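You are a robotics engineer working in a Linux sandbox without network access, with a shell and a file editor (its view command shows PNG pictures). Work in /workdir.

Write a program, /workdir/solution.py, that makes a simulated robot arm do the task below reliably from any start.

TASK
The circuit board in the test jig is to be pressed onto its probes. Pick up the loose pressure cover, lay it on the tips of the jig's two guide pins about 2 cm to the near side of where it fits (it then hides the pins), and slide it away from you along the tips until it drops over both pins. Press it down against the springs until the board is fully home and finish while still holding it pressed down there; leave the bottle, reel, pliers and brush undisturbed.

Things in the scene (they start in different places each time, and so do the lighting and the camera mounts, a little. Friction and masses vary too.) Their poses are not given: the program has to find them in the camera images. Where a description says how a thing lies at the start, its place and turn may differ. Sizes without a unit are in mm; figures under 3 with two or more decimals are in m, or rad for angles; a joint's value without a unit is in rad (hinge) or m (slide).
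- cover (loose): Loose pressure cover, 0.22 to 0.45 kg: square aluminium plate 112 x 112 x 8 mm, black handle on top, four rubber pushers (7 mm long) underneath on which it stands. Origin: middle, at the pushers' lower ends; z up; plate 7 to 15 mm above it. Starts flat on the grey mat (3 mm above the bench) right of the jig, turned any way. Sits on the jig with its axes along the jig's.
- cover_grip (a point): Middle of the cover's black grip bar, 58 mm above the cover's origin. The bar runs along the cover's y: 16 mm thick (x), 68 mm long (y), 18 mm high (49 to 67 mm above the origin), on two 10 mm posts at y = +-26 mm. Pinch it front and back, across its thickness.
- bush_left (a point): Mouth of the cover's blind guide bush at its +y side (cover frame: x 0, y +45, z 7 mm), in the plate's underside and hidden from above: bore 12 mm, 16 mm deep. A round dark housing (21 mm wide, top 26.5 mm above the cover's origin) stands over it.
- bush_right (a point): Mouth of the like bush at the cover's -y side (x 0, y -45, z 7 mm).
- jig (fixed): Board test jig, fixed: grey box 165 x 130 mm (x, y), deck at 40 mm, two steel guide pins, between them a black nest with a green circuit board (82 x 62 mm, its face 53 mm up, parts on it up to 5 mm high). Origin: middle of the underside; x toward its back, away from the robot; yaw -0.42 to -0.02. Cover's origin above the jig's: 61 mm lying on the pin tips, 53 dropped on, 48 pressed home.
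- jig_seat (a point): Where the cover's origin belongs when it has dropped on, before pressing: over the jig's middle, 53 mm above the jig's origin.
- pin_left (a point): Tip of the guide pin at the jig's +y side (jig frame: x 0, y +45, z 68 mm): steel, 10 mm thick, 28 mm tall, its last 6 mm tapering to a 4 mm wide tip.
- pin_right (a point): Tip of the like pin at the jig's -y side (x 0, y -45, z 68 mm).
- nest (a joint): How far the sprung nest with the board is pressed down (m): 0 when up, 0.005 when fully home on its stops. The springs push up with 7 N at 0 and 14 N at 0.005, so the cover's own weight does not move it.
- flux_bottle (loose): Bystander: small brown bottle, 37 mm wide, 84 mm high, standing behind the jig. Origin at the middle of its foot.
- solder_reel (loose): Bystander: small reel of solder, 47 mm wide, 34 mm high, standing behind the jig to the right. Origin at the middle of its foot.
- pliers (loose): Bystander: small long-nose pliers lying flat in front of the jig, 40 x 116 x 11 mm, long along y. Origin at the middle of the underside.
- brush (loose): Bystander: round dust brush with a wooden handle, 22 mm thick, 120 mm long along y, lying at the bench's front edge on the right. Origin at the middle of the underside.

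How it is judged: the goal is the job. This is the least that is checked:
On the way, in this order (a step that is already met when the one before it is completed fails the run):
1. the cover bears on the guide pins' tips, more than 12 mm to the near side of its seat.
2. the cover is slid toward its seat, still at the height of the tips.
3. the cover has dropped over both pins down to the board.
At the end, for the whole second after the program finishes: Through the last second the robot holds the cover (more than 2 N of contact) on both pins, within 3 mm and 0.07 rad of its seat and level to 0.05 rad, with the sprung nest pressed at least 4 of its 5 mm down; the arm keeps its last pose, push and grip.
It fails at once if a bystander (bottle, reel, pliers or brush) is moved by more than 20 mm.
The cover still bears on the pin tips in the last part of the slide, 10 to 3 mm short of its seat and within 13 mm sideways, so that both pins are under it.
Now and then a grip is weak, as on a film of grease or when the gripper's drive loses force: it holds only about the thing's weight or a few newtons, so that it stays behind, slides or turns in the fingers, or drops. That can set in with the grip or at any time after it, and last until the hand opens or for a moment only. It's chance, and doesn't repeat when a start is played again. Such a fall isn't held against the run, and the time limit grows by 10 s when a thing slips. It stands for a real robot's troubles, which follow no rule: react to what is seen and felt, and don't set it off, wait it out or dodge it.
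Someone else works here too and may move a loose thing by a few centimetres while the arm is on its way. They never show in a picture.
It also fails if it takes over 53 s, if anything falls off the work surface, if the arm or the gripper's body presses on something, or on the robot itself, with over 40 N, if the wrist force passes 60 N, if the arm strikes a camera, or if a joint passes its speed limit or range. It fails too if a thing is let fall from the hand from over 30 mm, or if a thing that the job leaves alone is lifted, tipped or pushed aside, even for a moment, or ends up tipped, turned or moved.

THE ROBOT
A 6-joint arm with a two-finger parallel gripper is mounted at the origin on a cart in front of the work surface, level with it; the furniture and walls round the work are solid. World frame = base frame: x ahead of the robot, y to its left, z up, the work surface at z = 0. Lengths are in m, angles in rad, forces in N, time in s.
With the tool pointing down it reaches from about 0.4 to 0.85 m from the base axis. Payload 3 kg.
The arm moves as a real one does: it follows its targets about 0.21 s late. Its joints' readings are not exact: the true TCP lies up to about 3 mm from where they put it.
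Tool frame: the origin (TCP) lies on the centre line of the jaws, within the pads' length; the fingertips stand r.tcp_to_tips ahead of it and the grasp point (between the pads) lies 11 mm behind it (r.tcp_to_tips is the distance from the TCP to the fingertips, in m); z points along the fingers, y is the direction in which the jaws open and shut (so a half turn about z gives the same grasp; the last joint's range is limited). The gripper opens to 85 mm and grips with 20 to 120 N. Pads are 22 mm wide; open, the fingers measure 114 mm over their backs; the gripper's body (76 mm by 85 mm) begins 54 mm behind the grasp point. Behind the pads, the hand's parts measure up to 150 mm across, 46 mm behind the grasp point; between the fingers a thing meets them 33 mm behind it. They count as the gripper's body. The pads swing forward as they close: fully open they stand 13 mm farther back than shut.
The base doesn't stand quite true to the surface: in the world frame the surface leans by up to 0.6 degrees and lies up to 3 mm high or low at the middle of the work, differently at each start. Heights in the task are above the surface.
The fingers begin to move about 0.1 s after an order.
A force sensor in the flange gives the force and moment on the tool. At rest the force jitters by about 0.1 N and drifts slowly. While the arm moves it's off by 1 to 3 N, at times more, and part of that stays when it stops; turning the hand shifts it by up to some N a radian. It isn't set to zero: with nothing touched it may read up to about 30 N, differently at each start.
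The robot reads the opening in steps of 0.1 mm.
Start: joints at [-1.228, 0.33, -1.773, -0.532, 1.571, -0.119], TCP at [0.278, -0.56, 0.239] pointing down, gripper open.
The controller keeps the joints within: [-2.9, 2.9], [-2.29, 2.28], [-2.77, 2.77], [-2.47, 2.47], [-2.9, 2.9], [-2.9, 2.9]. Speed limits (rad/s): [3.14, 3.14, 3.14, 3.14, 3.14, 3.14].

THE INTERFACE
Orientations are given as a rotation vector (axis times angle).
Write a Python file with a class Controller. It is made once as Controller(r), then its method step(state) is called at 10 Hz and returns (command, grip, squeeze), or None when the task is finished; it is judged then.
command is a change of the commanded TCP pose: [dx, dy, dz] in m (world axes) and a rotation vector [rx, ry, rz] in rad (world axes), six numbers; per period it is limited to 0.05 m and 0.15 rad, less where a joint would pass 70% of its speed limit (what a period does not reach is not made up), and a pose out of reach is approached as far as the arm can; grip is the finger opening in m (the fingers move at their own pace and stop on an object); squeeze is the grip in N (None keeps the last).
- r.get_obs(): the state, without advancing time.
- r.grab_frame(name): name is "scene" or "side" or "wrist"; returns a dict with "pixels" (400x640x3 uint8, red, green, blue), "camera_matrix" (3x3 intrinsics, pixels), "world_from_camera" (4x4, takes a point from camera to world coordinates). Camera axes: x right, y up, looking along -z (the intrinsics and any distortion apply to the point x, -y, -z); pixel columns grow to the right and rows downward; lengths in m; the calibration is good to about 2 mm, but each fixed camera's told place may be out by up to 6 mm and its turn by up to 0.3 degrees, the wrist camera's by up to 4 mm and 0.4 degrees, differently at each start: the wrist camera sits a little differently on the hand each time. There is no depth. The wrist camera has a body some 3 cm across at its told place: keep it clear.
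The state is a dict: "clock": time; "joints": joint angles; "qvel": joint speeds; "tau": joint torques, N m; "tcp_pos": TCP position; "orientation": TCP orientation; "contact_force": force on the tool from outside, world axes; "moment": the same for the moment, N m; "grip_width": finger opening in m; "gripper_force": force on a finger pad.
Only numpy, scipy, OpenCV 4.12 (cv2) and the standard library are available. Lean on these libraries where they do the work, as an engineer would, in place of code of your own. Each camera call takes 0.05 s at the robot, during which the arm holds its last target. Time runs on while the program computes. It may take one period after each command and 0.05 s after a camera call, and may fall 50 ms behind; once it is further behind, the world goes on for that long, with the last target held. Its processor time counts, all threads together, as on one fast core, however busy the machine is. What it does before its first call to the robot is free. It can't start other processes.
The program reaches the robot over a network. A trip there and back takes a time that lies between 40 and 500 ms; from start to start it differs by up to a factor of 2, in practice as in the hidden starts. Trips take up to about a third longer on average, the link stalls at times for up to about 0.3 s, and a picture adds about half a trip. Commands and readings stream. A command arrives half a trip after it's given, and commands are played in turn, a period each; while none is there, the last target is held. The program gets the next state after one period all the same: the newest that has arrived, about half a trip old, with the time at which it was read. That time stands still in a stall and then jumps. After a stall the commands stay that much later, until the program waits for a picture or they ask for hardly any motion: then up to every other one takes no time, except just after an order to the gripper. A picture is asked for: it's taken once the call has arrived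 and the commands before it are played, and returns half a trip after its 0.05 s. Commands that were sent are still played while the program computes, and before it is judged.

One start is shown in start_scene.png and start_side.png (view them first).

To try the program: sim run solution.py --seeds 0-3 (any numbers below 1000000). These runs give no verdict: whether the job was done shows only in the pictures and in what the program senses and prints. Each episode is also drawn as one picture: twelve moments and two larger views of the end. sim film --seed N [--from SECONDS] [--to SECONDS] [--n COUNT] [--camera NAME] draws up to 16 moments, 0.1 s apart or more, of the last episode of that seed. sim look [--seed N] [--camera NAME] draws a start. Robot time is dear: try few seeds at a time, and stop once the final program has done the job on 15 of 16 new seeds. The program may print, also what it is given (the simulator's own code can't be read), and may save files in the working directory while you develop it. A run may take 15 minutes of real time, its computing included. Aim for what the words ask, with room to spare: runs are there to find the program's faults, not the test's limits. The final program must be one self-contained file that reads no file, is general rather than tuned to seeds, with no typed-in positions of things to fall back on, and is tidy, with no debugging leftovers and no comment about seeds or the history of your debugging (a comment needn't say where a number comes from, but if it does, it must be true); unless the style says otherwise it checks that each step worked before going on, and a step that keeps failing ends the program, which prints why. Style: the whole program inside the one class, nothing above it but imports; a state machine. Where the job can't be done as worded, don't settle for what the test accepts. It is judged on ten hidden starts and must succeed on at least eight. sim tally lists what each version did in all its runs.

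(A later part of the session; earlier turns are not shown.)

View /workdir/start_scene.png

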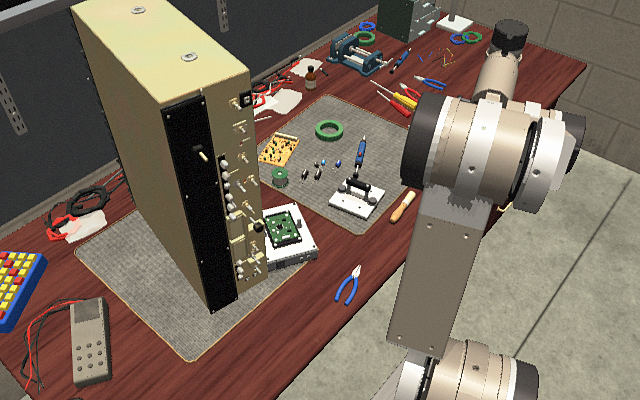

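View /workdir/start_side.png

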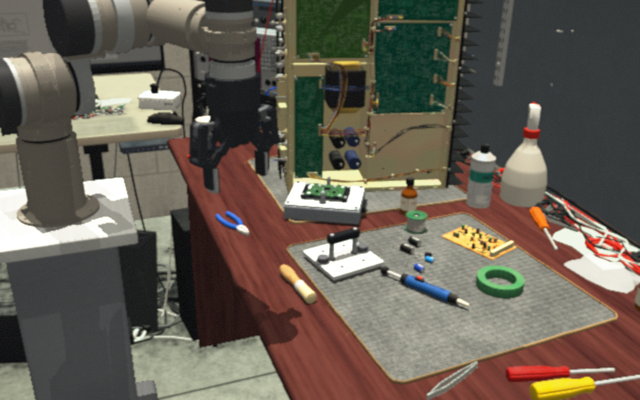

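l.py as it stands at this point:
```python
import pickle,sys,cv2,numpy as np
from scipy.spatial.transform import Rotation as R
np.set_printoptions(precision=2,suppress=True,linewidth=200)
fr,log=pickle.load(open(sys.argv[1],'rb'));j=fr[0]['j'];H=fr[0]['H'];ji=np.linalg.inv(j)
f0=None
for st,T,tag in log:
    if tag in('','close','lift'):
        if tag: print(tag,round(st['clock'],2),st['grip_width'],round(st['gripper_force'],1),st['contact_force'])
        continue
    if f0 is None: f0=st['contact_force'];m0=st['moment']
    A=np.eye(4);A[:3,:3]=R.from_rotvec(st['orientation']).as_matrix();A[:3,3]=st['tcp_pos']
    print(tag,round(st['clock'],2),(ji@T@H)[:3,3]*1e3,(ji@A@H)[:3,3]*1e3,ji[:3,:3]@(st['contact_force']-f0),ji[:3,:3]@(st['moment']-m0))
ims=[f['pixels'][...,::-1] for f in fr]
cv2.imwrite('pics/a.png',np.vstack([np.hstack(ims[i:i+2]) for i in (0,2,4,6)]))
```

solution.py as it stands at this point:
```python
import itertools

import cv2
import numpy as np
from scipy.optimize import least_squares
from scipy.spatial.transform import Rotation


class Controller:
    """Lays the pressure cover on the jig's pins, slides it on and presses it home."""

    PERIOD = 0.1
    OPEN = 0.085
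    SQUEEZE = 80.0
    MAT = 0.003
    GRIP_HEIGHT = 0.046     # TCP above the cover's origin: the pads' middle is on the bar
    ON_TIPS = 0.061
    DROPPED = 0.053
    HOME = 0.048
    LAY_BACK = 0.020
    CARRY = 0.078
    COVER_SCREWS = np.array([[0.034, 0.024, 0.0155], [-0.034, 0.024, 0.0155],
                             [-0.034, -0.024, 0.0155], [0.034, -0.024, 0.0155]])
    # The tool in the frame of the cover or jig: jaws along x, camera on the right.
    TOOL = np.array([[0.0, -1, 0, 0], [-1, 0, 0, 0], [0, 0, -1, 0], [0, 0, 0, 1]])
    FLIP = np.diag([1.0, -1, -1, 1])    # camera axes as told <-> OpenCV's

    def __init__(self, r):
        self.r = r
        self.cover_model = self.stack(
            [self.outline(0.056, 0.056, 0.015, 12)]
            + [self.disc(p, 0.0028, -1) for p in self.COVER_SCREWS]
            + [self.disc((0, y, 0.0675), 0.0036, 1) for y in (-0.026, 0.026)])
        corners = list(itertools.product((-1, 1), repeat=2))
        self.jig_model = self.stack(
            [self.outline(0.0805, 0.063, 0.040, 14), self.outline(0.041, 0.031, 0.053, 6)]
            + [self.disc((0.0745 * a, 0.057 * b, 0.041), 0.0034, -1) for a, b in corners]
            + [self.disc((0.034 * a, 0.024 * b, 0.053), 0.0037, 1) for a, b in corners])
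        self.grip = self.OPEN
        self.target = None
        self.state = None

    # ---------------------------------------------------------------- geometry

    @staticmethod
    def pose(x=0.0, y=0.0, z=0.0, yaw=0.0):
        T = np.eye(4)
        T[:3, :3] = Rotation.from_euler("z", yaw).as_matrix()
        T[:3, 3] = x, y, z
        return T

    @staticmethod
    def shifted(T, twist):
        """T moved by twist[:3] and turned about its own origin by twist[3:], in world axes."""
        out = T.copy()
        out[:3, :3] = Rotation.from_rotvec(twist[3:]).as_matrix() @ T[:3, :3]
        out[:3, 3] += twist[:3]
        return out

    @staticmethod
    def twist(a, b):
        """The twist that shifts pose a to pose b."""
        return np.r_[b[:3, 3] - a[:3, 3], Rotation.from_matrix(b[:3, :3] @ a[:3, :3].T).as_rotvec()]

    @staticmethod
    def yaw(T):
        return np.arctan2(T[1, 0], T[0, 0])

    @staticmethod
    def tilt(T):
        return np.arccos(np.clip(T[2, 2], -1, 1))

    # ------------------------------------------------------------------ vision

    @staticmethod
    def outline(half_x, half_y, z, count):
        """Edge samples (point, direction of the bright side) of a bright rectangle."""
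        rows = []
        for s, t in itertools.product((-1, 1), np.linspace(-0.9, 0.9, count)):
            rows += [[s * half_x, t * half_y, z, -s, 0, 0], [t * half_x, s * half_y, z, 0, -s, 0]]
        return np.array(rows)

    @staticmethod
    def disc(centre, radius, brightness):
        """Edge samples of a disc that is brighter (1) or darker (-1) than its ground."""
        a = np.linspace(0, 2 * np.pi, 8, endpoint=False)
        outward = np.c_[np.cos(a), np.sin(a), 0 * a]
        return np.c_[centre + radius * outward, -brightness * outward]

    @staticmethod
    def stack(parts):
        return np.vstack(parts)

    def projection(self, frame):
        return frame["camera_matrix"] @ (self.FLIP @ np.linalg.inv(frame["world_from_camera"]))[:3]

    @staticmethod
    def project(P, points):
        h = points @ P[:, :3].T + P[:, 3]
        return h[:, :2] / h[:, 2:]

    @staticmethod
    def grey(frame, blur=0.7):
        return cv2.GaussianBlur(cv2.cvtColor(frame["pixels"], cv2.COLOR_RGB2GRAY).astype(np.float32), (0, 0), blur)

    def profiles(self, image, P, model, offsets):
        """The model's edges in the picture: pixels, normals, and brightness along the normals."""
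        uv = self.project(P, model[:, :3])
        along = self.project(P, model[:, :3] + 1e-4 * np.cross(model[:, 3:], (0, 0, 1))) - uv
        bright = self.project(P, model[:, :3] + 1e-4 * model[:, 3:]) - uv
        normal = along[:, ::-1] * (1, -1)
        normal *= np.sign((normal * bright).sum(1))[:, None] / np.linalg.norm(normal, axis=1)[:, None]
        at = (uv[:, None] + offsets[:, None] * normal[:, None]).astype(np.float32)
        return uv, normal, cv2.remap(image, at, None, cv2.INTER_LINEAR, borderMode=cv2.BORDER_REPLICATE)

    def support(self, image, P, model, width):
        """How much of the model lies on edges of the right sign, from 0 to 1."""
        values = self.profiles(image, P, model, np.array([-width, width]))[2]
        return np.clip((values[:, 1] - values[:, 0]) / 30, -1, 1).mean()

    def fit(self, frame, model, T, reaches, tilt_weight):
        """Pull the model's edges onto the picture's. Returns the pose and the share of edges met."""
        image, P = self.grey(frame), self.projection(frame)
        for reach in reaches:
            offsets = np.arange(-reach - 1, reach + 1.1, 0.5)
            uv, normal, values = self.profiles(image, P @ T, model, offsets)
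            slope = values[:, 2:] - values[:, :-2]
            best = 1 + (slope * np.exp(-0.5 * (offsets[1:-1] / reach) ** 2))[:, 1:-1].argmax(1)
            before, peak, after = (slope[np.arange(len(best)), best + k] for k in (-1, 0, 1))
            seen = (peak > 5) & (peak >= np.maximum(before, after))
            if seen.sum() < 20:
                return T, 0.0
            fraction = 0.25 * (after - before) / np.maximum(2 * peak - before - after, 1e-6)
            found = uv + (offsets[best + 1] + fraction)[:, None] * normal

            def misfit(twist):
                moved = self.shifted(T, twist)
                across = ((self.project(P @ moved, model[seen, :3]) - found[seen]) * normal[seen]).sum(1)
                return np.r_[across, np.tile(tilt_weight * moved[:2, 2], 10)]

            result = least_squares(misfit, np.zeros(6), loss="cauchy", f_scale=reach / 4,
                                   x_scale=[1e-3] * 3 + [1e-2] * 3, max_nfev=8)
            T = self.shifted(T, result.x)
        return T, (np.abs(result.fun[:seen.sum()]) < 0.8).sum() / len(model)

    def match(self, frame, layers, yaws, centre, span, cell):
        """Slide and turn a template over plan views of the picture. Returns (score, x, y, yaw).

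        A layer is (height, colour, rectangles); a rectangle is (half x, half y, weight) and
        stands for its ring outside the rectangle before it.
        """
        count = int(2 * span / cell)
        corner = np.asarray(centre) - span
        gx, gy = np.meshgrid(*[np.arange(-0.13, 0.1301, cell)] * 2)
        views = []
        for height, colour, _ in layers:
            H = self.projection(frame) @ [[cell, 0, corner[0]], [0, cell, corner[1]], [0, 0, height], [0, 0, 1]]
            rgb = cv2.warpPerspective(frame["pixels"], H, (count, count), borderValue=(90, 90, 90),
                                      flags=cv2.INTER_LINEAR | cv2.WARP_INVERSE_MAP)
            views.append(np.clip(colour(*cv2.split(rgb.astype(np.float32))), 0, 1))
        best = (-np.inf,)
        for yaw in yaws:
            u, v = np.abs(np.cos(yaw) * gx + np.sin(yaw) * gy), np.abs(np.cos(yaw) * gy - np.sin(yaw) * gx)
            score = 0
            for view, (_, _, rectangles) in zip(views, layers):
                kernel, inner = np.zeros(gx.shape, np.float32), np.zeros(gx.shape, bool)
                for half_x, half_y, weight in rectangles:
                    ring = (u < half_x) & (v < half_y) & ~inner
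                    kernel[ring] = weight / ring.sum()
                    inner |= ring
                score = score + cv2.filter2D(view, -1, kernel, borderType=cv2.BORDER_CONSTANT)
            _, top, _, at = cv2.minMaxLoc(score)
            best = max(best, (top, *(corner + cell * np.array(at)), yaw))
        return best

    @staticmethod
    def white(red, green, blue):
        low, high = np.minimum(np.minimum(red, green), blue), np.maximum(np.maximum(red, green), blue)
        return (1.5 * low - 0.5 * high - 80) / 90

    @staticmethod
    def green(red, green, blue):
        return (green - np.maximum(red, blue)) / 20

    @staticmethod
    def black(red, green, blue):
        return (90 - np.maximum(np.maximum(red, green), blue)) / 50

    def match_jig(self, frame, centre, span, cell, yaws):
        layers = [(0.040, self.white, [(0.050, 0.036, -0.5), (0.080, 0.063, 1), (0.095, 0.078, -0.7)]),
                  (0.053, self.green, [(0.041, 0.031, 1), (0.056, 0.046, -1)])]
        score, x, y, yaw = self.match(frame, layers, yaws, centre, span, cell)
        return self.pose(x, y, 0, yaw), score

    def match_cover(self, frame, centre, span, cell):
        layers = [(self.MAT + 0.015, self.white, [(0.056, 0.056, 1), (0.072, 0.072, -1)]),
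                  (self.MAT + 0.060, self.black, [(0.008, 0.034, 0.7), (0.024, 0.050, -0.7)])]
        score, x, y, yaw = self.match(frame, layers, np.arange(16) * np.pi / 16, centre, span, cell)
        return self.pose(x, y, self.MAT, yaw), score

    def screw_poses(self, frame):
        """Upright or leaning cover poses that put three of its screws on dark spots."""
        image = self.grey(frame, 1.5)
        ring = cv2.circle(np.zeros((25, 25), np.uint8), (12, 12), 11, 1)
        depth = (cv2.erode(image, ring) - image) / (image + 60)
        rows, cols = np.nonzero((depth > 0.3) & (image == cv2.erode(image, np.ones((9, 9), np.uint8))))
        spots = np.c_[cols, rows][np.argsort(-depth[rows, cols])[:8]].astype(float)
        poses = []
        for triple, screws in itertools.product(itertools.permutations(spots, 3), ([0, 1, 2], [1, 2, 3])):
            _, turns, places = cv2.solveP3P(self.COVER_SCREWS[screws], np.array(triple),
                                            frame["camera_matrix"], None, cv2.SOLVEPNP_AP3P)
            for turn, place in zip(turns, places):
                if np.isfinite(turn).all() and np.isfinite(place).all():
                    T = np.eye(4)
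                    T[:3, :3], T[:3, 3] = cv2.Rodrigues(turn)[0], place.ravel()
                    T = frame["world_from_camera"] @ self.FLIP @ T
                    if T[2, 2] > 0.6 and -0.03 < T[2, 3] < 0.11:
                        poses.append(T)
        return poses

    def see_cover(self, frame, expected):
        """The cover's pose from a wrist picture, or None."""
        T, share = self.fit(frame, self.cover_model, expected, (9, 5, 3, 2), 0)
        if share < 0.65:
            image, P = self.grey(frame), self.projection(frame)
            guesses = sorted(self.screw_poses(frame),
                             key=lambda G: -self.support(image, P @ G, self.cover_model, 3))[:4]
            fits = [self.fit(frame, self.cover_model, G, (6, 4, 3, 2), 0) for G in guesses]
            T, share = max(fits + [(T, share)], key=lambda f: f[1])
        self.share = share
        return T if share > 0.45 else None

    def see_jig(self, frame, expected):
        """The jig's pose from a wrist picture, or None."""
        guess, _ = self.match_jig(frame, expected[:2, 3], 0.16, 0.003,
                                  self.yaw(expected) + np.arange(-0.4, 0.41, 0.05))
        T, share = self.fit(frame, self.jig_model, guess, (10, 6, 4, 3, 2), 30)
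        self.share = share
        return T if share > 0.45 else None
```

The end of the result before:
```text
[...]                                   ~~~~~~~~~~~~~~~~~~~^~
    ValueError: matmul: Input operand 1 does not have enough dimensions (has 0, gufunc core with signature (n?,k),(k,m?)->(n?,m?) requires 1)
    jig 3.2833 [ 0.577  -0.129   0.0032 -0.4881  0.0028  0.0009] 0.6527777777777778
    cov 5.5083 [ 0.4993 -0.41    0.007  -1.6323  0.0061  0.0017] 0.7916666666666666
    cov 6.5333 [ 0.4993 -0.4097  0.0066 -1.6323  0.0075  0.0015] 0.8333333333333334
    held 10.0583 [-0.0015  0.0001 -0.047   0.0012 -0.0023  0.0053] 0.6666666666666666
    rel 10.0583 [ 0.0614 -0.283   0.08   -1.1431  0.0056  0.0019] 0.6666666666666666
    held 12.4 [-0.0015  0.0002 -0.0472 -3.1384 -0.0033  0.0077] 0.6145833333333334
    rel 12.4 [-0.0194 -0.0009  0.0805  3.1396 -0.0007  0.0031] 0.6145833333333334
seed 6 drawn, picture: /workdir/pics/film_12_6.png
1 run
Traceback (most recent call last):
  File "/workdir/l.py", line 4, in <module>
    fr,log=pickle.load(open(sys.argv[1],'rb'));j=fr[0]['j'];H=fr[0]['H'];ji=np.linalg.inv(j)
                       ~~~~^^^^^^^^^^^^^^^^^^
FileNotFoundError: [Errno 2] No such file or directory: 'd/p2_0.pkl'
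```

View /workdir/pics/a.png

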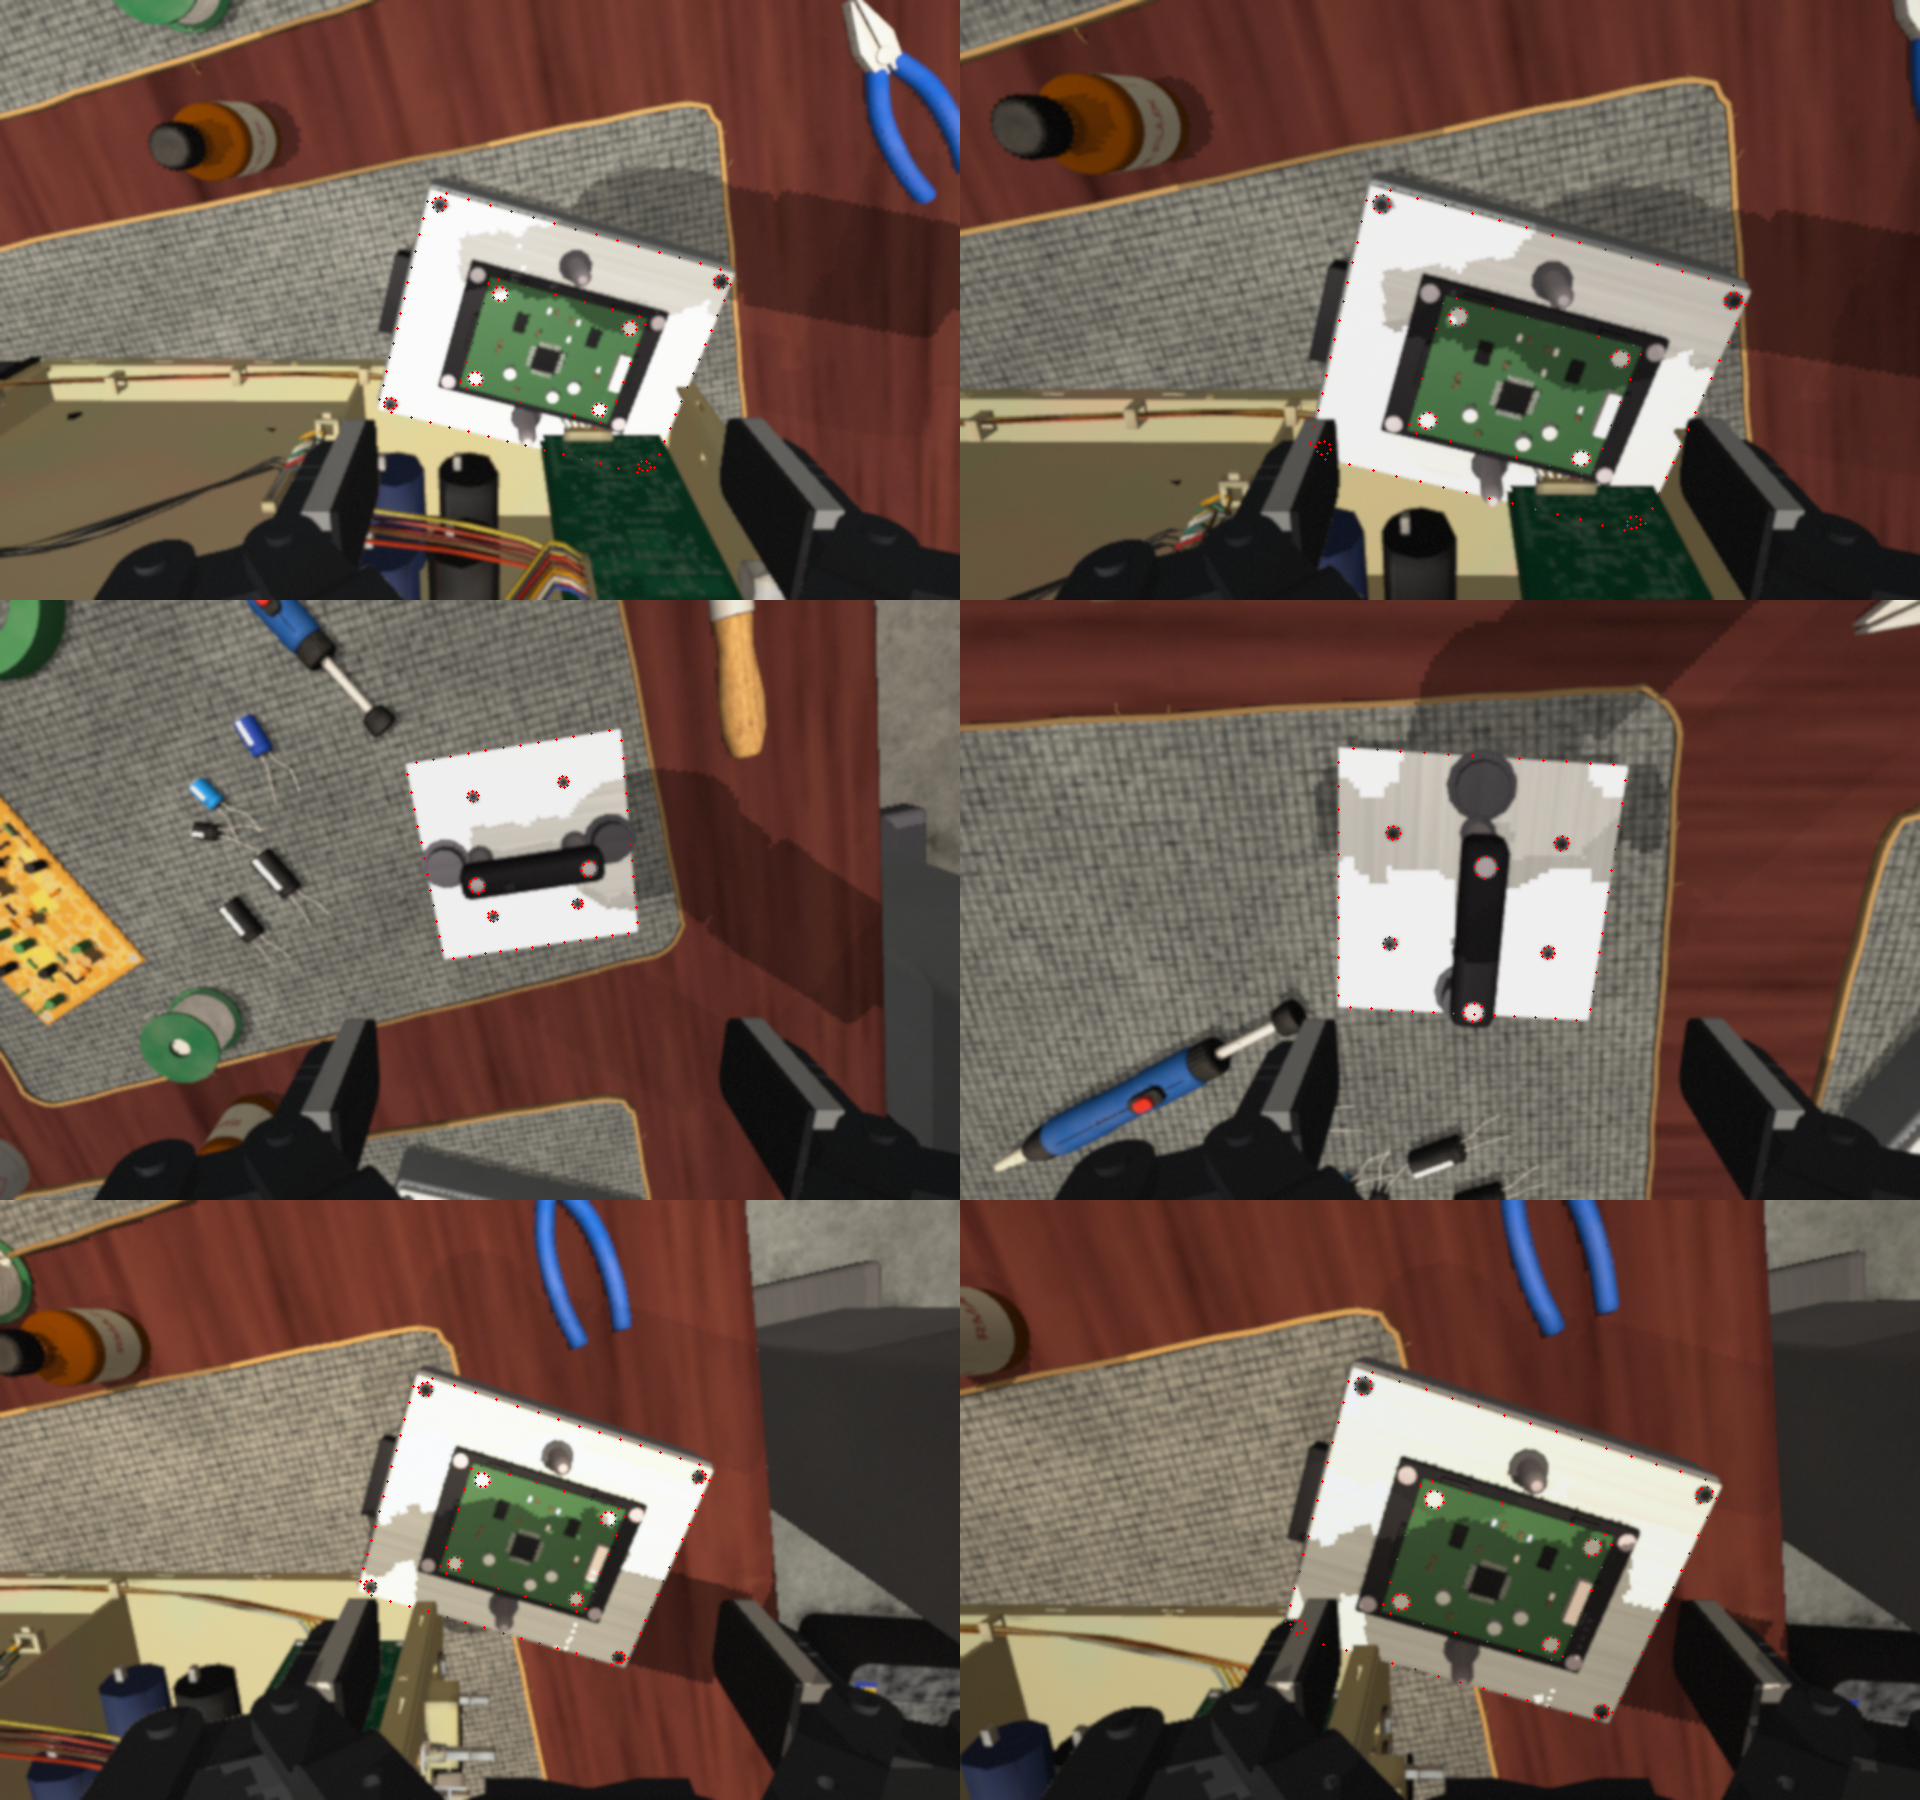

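```bash
cd /workdir; for f in solution.py p2.py; do python3 - $f <<'E'
import sys
s=open(sys.argv[1]).read()
s=s.replace('''            T, share = max(fits + [(T, share)], key=lambda f: f[1])
''','''            T, share = max(fits + [(T, share)], key=lambda f: f[1])
        if T[:3, 0] @ expected[:3, 0] < 0:
            T = T @ self.pose(yaw=np.pi)
''')
open(sys.argv[1],'w').write(s)
E
done; sim run p2.py --seeds 6;python3 l.py d/p2_0.pkl
```

View /workdir/pics/a.png

```text
seed 6: ran (27.87 s, 0.46 s of it while the program computed)
  peaks (forces smoothed over 0.04 s; joint_speed as a share of its limit): {'wrist_N': 37.58, 'joint_speed': 0.36}
  printed:
    jig 3.2833 [ 0.577  -0.129   0.0032 -0.4881  0.0028  0.0009] 0.6527777777777778
    cov 5.575 [ 0.4993 -0.41    0.0069 -1.6328  0.0063  0.0019] 0.8125
    cov 6.6 [ 0.4993 -0.4097  0.0066 -1.6319  0.0063  0.0015] 0.8541666666666666
    held 10.1667 [-0.0015  0.0001 -0.047   0.0015 -0.0027  0.0052] 0.6770833333333334
    rel 10.1667 [ 0.0616 -0.2831  0.0805 -1.1429  0.005   0.0022] 0.6770833333333334
    held 12.475 [-0.0015  0.0002 -0.0473  0.0033 -0.0023  0.0073] 0.5833333333333334
    rel 12.475 [-0.0197 -0.0002  0.0804  0.001   0.0006  0.0028] 0.5833333333333334
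    held 13.425 [-0.0015  0.0002 -0.0473  0.0034 -0.0013  0.0074] 0.5833333333333334
    rel 13.425 [-0.0197  0.0004  0.0674  0.0019  0.0003  0.0012] 0.5833333333333334
    rel 17.8167 [-0.0182 -0.0001  0.061  -0.0026 -0.0084  0.    ] 0.65625
    rel 26.4167 [ 0.0008  0.      0.0479 -0.0005  0.0103  0.0031] 0.4895833333333333
seed 6 drawn, picture: /workdir/pics/film_13_6.png
1 run
close 7.79 0.085008 0.0 [-4.22  5.84  1.83]
close 7.9 0.085008 0.0 [-4.43  5.92  1.9 ]
close 8.0 0.07940799999999999 0.0 [-4.33  5.86  1.83]
close 8.1 0.065856 0.0 [-4.52  5.98  1.89]
close 8.2 0.051072 0.0 [-4.42  5.81  1.76]
close 8.29 0.03696 0.0 [-4.48  5.88  1.7 ]
close 8.39 0.021056 0.0 [-4.39  6.03  1.72]
close 8.49 0.01456 80.3 [-9.12  9.42 10.26]
close 8.6 0.01456 80.3 [-9.25  9.61 10.24]
close 8.7 0.01456 80.3 [-9.09  9.55 10.37]
close 8.79 0.01456 80.3 [-9.1   9.76 10.33]
close 8.9 0.01456 80.3 [-9.27  9.44 10.29]
lift 8.99 0.01456 80.3 [-9.18  9.43 10.23]
lift 9.1 0.01456 80.3 [-9.17  9.49 10.33]
lift 9.19 0.01456 80.3 [-9.38  9.62 10.17]
lift 9.3 0.01456 78.4 [-3.88  5.44 -3.31]
lift 9.39 0.01456 78.4 [-3.79  5.4  -3.97]
lift 9.5 0.01456 78.4 [-4.49  5.57 -3.21]
lift 9.59 0.01456 78.5 [-4.33  6.02 -2.98]
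lift 9.7 0.01456 78.5 [-4.3   5.84 -2.17]
lift 9.79 0.01456 78.5 [-4.35  6.   -1.53]
lift 9.9 0.01456 78.5 [-4.63  6.63 -1.91]
lift 9.99 0.01456 78.5 [-4.66  6.18 -2.57]
lift 10.27 0.01456 78.5 [-4.42  6.08 -2.49]
lift 10.37 0.01456 78.5 [-4.89  5.99 -2.75]
lift 10.45 0.01456 78.5 [-4.81  5.97 -2.9 ]
lift 10.48 0.01456 78.5 [-4.99  5.96 -2.8 ]
lift 10.67 0.01456 78.5 [-4.42  4.73 -2.88]
lift 10.77 0.01456 78.5 [-4.76  4.84 -3.13]
lift 10.86 0.01456 78.5 [-4.14  5.17 -1.73]
lift 10.97 0.01456 78.5 [-4.06  5.14 -1.96]
lift 11.06 0.01456 78.5 [-4.42  6.78 -2.03]
lift 11.17 0.01456 78.5 [-1.37  6.75 -1.78]
lift 11.26 0.01456 78.5 [-3.1   6.99 -3.08]
lift 11.36 0.01456 78.5 [-3.23  8.06 -2.52]
lift 11.46 0.01456 78.5 [-3.51  9.21 -0.79]
lift 11.57 0.01456 78.5 [-2.87  8.77 -1.84]
lift 11.66 0.01456 78.5 [-1.69  8.59 -2.44]
lift 11.77 0.01456 78.5 [-1.28 10.55 -1.75]
lift 11.86 0.01456 78.5 [-1.96  9.83 -1.66]
lift 11.96 0.01456 78.5 [-2.68  9.74 -2.58]
lift 12.06 0.01456 78.5 [-3.47 10.22 -2.  ]
lift 12.16 0.01456 78.5 [-2.83 10.45 -2.45]
lift 12.22 0.01456 78.5 [-2.96 10.3  -2.21]
lift 12.71 0.01456 78.5 [-2.8   9.92 -1.97]
lift 12.8 0.01456 78.5 [-3.3   9.99 -2.24]
lift 12.9 0.01456 78.5 [-2.96 10.44 -1.11]
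lift 13.01 0.01456 78.5 [-3.31 10.12 -2.58]
lift 13.11 0.01456 78.5 [-2.83 10.26 -2.21]
lift 13.2 0.01456 78.5 [-2.76 10.55 -2.64]
lift 13.3 0.01456 78.5 [-2.74 10.   -2.38]
lift 13.66 0.01456 78.5 [-2.9  10.06 -2.13]
lift 13.77 0.01456 78.5 [-2.82 10.37 -2.09]
lift 13.87 0.01456 78.5 [-2.66 10.03 -2.11]
lift 13.97 0.01456 78.5 [-2.91 10.03 -2.14]
down 14.07 [-20.   -0.   65.7] [-19.91   0.39  66.61] [0. 0. 0.] [0. 0. 0.]
down 14.18 [-20.   -0.   65.4] [-19.92   0.39  66.6 ] [0.07 0.41 0.06] [ 0.  0. -0.]
down 14.28 [-20.    0.   65.1] [-19.96   0.39  66.49] [0.16 0.14 0.05] [-0.01 -0.02  0.01]
down 14.38 [-20.    0.   64.8] [-19.42   0.47  66.76] [1.25 0.53 0.72] [ 0.02 -0.12 -0.02]
down 14.47 [-20.    0.   64.5] [-20.08   0.37  65.97] [-0.11  0.54 -0.09] [-0.    0.02 -0.  ]
down 14.57 [-20.   -0.   64.2] [-20.04   0.38  65.74] [-0.03  0.5   0.15] [ 0.01  0.01 -0.01]
down 14.59 [-20.    0.   63.9] [-20.04   0.38  65.67] [-0.07  0.65  0.2 ] [ 0.01  0.01 -0.01]
down 14.59 [-20.   -0.   63.6] [-20.04   0.38  65.67] [-0.07  0.65  0.2 ] [ 0.01  0.01 -0.01]
down 14.88 [-20.   -0.   63.3] [-19.97   0.39  64.94] [0.07 0.45 0.27] [ 0.    0.03 -0.01]
down 14.97 [-20.  -0.  63.] [-19.95   0.39  64.81] [-0.22  0.62  0.38] [ 0.01  0.02 -0.02]
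down 15.07 [-20.    0.   62.7] [-19.95   0.4   64.64] [-0.01  0.37  0.25] [ 0.01  0.01 -0.01]
down 15.17 [-20.    0.   62.4] [-19.94   0.39  64.42] [-0.02  0.49  0.03] [ 0.01 -0.01 -0.01]
down 15.28 [-20.    0.   62.1] [-19.94   0.4   64.12] [-0.15  0.5   0.2 ] [ 0.01  0.02 -0.02]
down 15.37 [-20.    0.   61.8] [-19.94   0.4   63.85] [0.05 0.63 0.36] [ 0.02 -0.01 -0.01]
down 15.47 [-20.   -0.   61.5] [-19.78  -0.16  63.55] [-0.06  0.45  0.01] [ 0.01 -0.01 -0.01]
down 15.57 [-20.   -0.   61.2] [-19.73  -0.35  63.25] [-0.36  0.69  0.12] [ 0.03  0.   -0.02]
down 15.67 [-20.   -0.   60.9] [-19.73  -0.36  62.95] [-0.19  0.68  0.34] [ 0.03  0.   -0.01]
down 15.77 [-20.   -0.   60.6] [-19.73  -0.35  62.65] [0.07 0.49 0.  ] [-0.    0.02 -0.01]
down 15.88 [-20.    0.   60.3] [-19.73  -0.36  62.33] [-0.02  0.47 -0.07] [ 0.02  0.01 -0.04]
down 15.97 [-20.   0.  60.] [-19.73  -0.35  62.03] [-0.03  0.72  0.15] [-0.01  0.01 -0.  ]
down 16.07 [-20.   -0.   59.7] [-19.72  -0.36  61.73] [-0.16  0.56  0.07] [-0.    0.01 -0.04]
down 16.17 [-20.    0.   59.4] [-19.73  -0.35  61.46] [-0.17  0.47  0.17] [-0.    0.01 -0.04]
down 16.27 [-20.    0.   59.1] [-19.55  -0.33  61.32] [-0.45  0.5   2.49] [0.02 0.06 0.01]
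down 16.38 [-20.   -0.   58.8] [-19.36  -0.3   61.23] [-1.21  0.36  5.38] [-0.02  0.13 -0.02]
rest 16.48 [-20.   -0.   58.8] [-19.18  -0.28  61.14] [-1.66  0.31  8.54] [-0.    0.2  -0.02]
rest 16.57 [-20.   -0.   58.8] [-19.01  -0.24  61.05] [-1.91  0.31 11.15] [-0.01  0.27 -0.01]
rest 16.67 [-20.   -0.   58.8] [-18.8   -0.21  60.99] [-2.3   0.21 13.11] [-0.02  0.32 -0.01]
rest 16.77 [-20.   -0.   58.8] [-18.6   -0.19  60.93] [-2.47 -0.04 14.63] [-0.03  0.33 -0.01]
rest 16.87 [-20.   -0.   58.8] [-18.47  -0.17  60.9 ] [-2.81 -0.02 16.05] [-0.04  0.37 -0.01]
rest 16.97 [-20.   -0.   58.8] [-18.42  -0.16  60.88] [-3.36 -0.02 16.31] [-0.06  0.46 -0.02]
rest 17.05 [-20.   -0.   58.8] [-18.41  -0.16  60.87] [-2.57  0.21 16.03] [-0.02  0.29 -0.02]
rest 17.05 [-20.   -0.   58.8] [-18.41  -0.16  60.87] [-2.57  0.21 16.03] [-0.02  0.29 -0.02]
rest 17.27 [-20.   -0.   58.8] [-18.38  -0.16  60.87] [-2.54  0.31 16.21] [-0.04  0.29 -0.01]
rest 17.38 [-20.   -0.   58.8] [-18.38  -0.15  60.87] [-2.67  0.17 16.38] [-0.02  0.31 -0.01]
rest 17.48 [-20.   -0.   58.8] [-18.38  -0.16  60.87] [-2.71  0.24 16.01] [-0.04  0.31 -0.02]
rest 17.57 [-20.   -0.   58.8] [-18.38  -0.15  60.87] [-2.58  0.32 16.12] [-0.03  0.31 -0.  ]
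slide 17.67 [-20.   -0.   58.8] [-18.38  -0.15  60.87] [-2.57  0.14 16.01] [-0.02  0.3  -0.01]
slide 17.92 [-19.31   0.    58.8 ] [-18.38  -0.16  60.87] [-2.7   0.12 16.22] [-0.05  0.3  -0.01]
slide 18.02 [-18.62  -0.    58.8 ] [-18.38  -0.15  60.87] [-2.53  0.23 16.11] [-0.04  0.3  -0.01]
slide 18.12 [-17.93  -0.    58.8 ] [-18.38  -0.15  60.87] [-2.55 -0.03 15.96] [-0.03  0.3  -0.  ]
slide 18.22 [-17.24  -0.    58.8 ] [-18.39  -0.15  60.77] [-5.28 -0.05 24.55] [-0.05  0.7  -0.03]
slide 18.31 [-16.55   0.    58.8 ] [-18.43  -0.15  60.55] [-6.64 -0.15 33.18] [-0.05  0.91 -0.02]
slide 18.4 [-15.86   0.    58.8 ] [-18.46  -0.14  60.39] [-8.32 -1.53 40.79] [-0.29  1.17 -0.  ]
slide 18.51 [-15.17  -0.    58.8 ] [-18.13   0.01  60.33] [-6.18 -0.38 38.66] [-0.12  0.67 -0.  ]
slide 18.62 [-14.48   0.    58.8 ] [-17.34   0.13  60.38] [-5.76  0.03 36.06] [-0.06  0.63 -0.01]
slide 18.71 [-13.79  -0.    58.8 ] [-16.63   0.23  60.42] [-6.13 -0.3  34.82] [-0.12  0.85 -0.  ]
slide 18.81 [-13.1  -0.   58.8] [-15.84   0.35  60.47] [-5.45 -0.27 32.14] [-0.08  0.69 -0.01]
slide 18.91 [-12.41  -0.    58.8 ] [-15.06   0.46  60.52] [-5.2  -0.23 29.82] [-0.09  0.67  0.  ]
slide 19.01 [-11.72   0.    58.8 ] [-14.27   0.57  60.57] [-6.82 -0.52 28.93] [-0.15  0.96  0.  ]
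slide 19.11 [-11.03   0.    58.8 ] [-13.48   0.69  60.62] [-5.37 -0.44 26.41] [-0.13  0.84 -0.02]
slide 19.21 [-10.34  -0.    58.8 ] [-12.8    0.78  60.62] [-5.   -0.03 27.29] [-0.1   0.66 -0.01]
slide 19.31 [-9.66  0.   58.8 ] [-12.15   0.88  60.63] [-6.15 -0.12 28.04] [-0.15  1.   -0.  ]
slide 19.42 [-8.97 -0.   58.8 ] [-11.42   0.98  60.63] [-5.42 -0.2  28.17] [-0.12  0.94  0.  ]
slide 19.52 [-8.28 -0.   58.8 ] [-10.76   1.08  60.64] [-4.76 -0.04 27.08] [-0.09  0.7  -0.01]
slide 19.62 [-7.59 -0.   58.8 ] [-10.08   1.17  60.65] [-5.84 -0.41 28.34] [-0.16  1.07 -0.  ]
slide 19.71 [-6.9 -0.  58.8] [-9.47  1.27 60.66] [-4.61 -0.02 27.49] [-0.1   0.75  0.01]
slide 19.82 [-6.21  0.   58.8 ] [-8.67  1.24 60.66] [-6.14  1.39 28.41] [0.15 1.11 0.03]
slide 19.92 [-5.52 -0.   58.8 ] [-7.94  1.14 60.67] [-5.99  1.11 28.24] [ 0.11  1.08 -0.03]
slide 20.01 [-4.83 -0.   58.8 ] [-7.29  1.09 60.67] [-5.12  1.05 27.82] [0.08 0.87 0.02]
slide 20.12 [-4.14  0.   58.8 ] [-6.58  1.06 60.61] [-5.27  1.03 26.98] [ 0.06  0.94 -0.  ]
slide 20.15 [-3.45  0.   58.8 ] [-6.38  1.05 60.59] [-4.64  1.54 26.64] [ 0.05  0.78 -0.01]
slide 20.15 [-2.76 -0.   58.8 ] [-6.38  1.05 60.59] [-4.64  1.54 26.64] [ 0.05  0.78 -0.01]
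slide 20.41 [-2.07 -0.   58.8 ] [-5.17  0.8  59.86] [ 5.28  0.56 12.25] [-0.38 -1.36 -0.24]
slide 20.51 [-1.38  0.   58.8 ] [-4.87  0.46 59.54] [ 7.04 -0.34  5.48] [-0.29 -1.84  0.06]
slide 20.62 [-0.69  0.   58.8 ] [-4.51  0.25 59.13] [ 7.23 -0.05  5.72] [-0.11 -1.78  0.14]
slide 20.72 [ 0.  -0.  58.8] [-4.17  0.23 58.86] [ 5.73 -0.08  5.18] [-0.18 -1.39  0.1 ]
rest 20.82 [ 0.  -0.  58.8] [-3.82  0.21 58.55] [ 4.51 -0.12  4.05] [-0.18 -1.12  0.1 ]
rest 20.92 [ 0.  -0.  58.8] [-3.38  0.18 58.21] [2.35 0.15 2.77] [-0.16 -0.66  0.06]
rest 21.02 [ 0.  -0.  58.8] [-2.67  0.2  58.01] [-0.2   0.24  0.11] [-0.01 -0.05 -0.  ]
rest 21.11 [ 0.  -0.  58.8] [-1.72  0.23 58.26] [ 0.07  0.12 -0.05] [-0.01 -0.01 -0.02]
rest 21.21 [ 0.  -0.  58.8] [-0.86  0.26 58.71] [-0.25  0.41 -0.49] [-0.03 -0.02 -0.01]
rest 21.31 [ 0.  -0.  58.8] [-0.4   0.26 58.98] [ 0.14  0.61 -0.01] [-0.01  0.01 -0.02]
rest 21.41 [ 0.  -0.  58.8] [-0.15  0.25 59.14] [-0.04  0.3  -0.1 ] [-0.  0. -0.]
rest 21.52 [ 0.  -0.  58.8] [-0.01  0.26 59.24] [-0.2   0.52 -0.23] [-0.01  0.03 -0.  ]
press 21.62 [ 0.   0.  58.4] [ 0.06  0.25 59.29] [-0.27  0.64  0.03] [ 0.02 -0.01  0.  ]
press 21.72 [ 0. -0. 58.] [ 0.1   0.25 59.32] [-0.06  0.5  -0.01] [-0.01  0.   -0.02]
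press 21.82 [ 0.  -0.  57.6] [ 0.12  0.25 59.34] [-0.2   0.42 -0.15] [ 0.01  0.02 -0.  ]
press 21.92 [ 0.   0.  57.2] [ 0.12  0.26 59.27] [0.49 0.91 1.26] [ 0.03 -0.11 -0.01]
press 22.01 [ 0.  -0.  56.8] [-0.21  0.21 58.42] [-0.15  0.65 -0.15] [ 0.    0.01 -0.03]
press 22.11 [ 0.   0.  56.4] [-0.41  0.09 57.81] [-0.64  0.84 -0.33] [ 0.05  0.01 -0.02]
press 22.21 [ 0.  0. 56.] [-0.57 -0.22 57.25] [-0.28  0.79  0.15] [ 0.    0.02 -0.02]
press 22.31 [ 0.   0.  55.6] [-0.78 -0.24 56.68] [-0.63  0.6   0.08] [ 0.01  0.02 -0.02]
press 22.41 [ 0.  -0.  55.2] [-0.17 -0.16 56.82] [-0.13  0.5  -0.09] [-0.01 -0.    0.01]
press 22.51 [ 0.   0.  54.8] [ 0.26 -0.1  56.8 ] [-0.34  0.29 -0.11] [-0.02  0.   -0.  ]
press 22.61 [-0.  -0.  54.4] [ 0.58 -0.05 56.66] [-0.28  0.43 -0.22] [-0.01  0.   -0.01]
press 22.72 [-0.  0. 54.] [ 0.83 -0.02 56.44] [-0.73  0.73 -0.44] [0.01 0.01 0.  ]
press 22.82 [-0.  -0.  53.6] [ 1.02  0.01 56.2 ] [-0.4   0.55 -0.46] [ 0.01  0.02 -0.01]
press 22.92 [ 0.   0.  53.2] [ 1.17  0.04 55.92] [-0.54  0.89 -0.05] [ 0.01  0.02 -0.01]
press 23.02 [ 0.  -0.  52.8] [ 1.31  0.05 55.64] [-0.78  0.62  0.43] [-0.01  0.1   0.01]
press 23.12 [-0.   0.  52.4] [ 1.43  0.07 55.34] [-2.37  0.14  1.54] [-0.07  0.44  0.05]
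press 23.21 [ 0. -0. 52.] [ 1.42  0.07 54.94] [-3.3  -0.49  0.78] [-0.18  0.74  0.06]
press 23.31 [ 0.   0.  51.6] [ 1.25  0.05 54.4 ] [-2.   -0.19  0.02] [-0.1   0.37  0.07]
press 23.41 [ 0.  -0.  51.2] [ 0.93  0.   53.77] [-0.19  0.28  0.24] [ 0.02  0.02 -0.01]
press 23.5 [ 0.  -0.  50.8] [ 0.93  0.01 53.48] [-0.79  0.41  3.5 ] [-0.01  0.19 -0.01]
press 23.61 [ 0.   0.  50.4] [ 1.02  0.02 53.23] [-0.13  0.37  6.78] [ 0.01  0.23 -0.02]
press 23.71 [ 0.  0. 50.] [ 0.96  0.01 52.79] [1.23 0.46 7.06] [ 0.03 -0.07 -0.01]
press 23.81 [-0.   0.  49.6] [ 0.88 -0.   52.3 ] [1.88 0.84 7.76] [ 0.06 -0.27 -0.05]
press 23.92 [ 0.   0.  49.2] [ 0.8  -0.01 51.78] [2.98 0.91 8.12] [ 0.08 -0.46 -0.06]
press 24.02 [ 0.  -0.  48.8] [ 0.68 -0.03 51.27] [3.56 1.22 8.83] [ 0.07 -0.5  -0.07]
press 24.11 [-0.  -0.  48.4] [ 0.65 -0.03 50.87] [3.16 0.98 9.57] [ 0.06 -0.4  -0.07]
press 24.22 [-0.  0. 48.] [ 0.66 -0.03 50.46] [ 2.89  0.61 10.26] [ 0.07 -0.32 -0.07]
press 24.32 [ 0.  -0.  47.6] [ 0.7  -0.03 50.1 ] [ 2.68  0.93 10.56] [ 0.05 -0.26 -0.07]
press 24.41 [ 0.   0.  47.2] [ 0.72 -0.02 49.76] [ 2.35  0.42 11.1 ] [ 0.03 -0.22 -0.08]
press 24.52 [ 0.   0.  46.8] [ 0.75 -0.01 49.37] [ 2.36  0.62 11.51] [ 0.03 -0.13 -0.05]
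press 24.62 [-0.   0.  46.4] [ 0.77 -0.01 49.  ] [ 1.93  1.02 12.05] [ 0.03 -0.06 -0.04]
press 24.72 [ 0. -0. 46.] [ 0.79 -0.01 48.63] [ 1.57  0.51 12.48] [ 0.01  0.03 -0.04]
press 24.8 [ 0.   0.  45.6] [ 0.8  -0.   48.32] [ 1.05  0.23 13.14] [-0.01  0.08 -0.04]
press 24.91 [ 0.  -0.  45.2] [ 1.    0.03 48.15] [-2.22  0.03 18.92] [-0.1   0.84 -0.03]
rest 25.01 [ 0.  -0.  45.2] [ 1.22  0.06 48.08] [-6.79 -0.66 24.45] [-0.21  1.7  -0.01]
rest 25.12 [ 0.  -0.  45.2] [ 1.47  0.1  48.01] [-10.88  -1.04  30.44] [-0.31  2.62 -0.01]
rest 25.22 [ 0.  -0.  45.2] [ 1.65  0.14 47.95] [-14.71  -1.97  34.57] [-0.48  3.35  0.02]
rest 25.32 [ 0.  -0.  45.2] [ 1.72  0.11 47.93] [-16.14  -1.87  36.42] [-0.43  3.64  0.02]
rest 25.41 [ 0.  -0.  45.2] [ 1.75  0.11 47.92] [-16.82  -1.94  37.07] [-0.43  3.78  0.03]
rest 25.52 [ 0.  -0.  45.2] [ 1.77  0.11 47.91] [-17.07  -1.99  37.37] [-0.45  3.84  0.03]
rest 25.62 [ 0.  -0.  45.2] [ 1.77  0.11 47.91] [-17.08  -2.14  37.65] [-0.46  3.86  0.03]
rest 25.72 [ 0.  -0.  45.2] [ 1.77  0.11 47.91] [-17.08  -1.96  37.46] [-0.47  3.89  0.04]
rest 25.82 [ 0.  -0.  45.2] [ 1.78  0.11 47.91] [-17.41  -2.01  37.52] [-0.45  3.87  0.03]
rest 25.92 [ 0.  -0.  45.2] [ 1.78  0.11 47.91] [-17.16  -2.07  37.4 ] [-0.45  3.87  0.03]
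rest 26.01 [ 0.  -0.  45.2] [ 1.77  0.11 47.91] [-17.4   -1.84  37.44] [-0.46  3.86  0.05]
rest 26.12 [ 0.  -0.  45.2] [ 1.77  0.11 47.91] [-17.37  -1.89  37.42] [-0.46  3.88  0.03]
```

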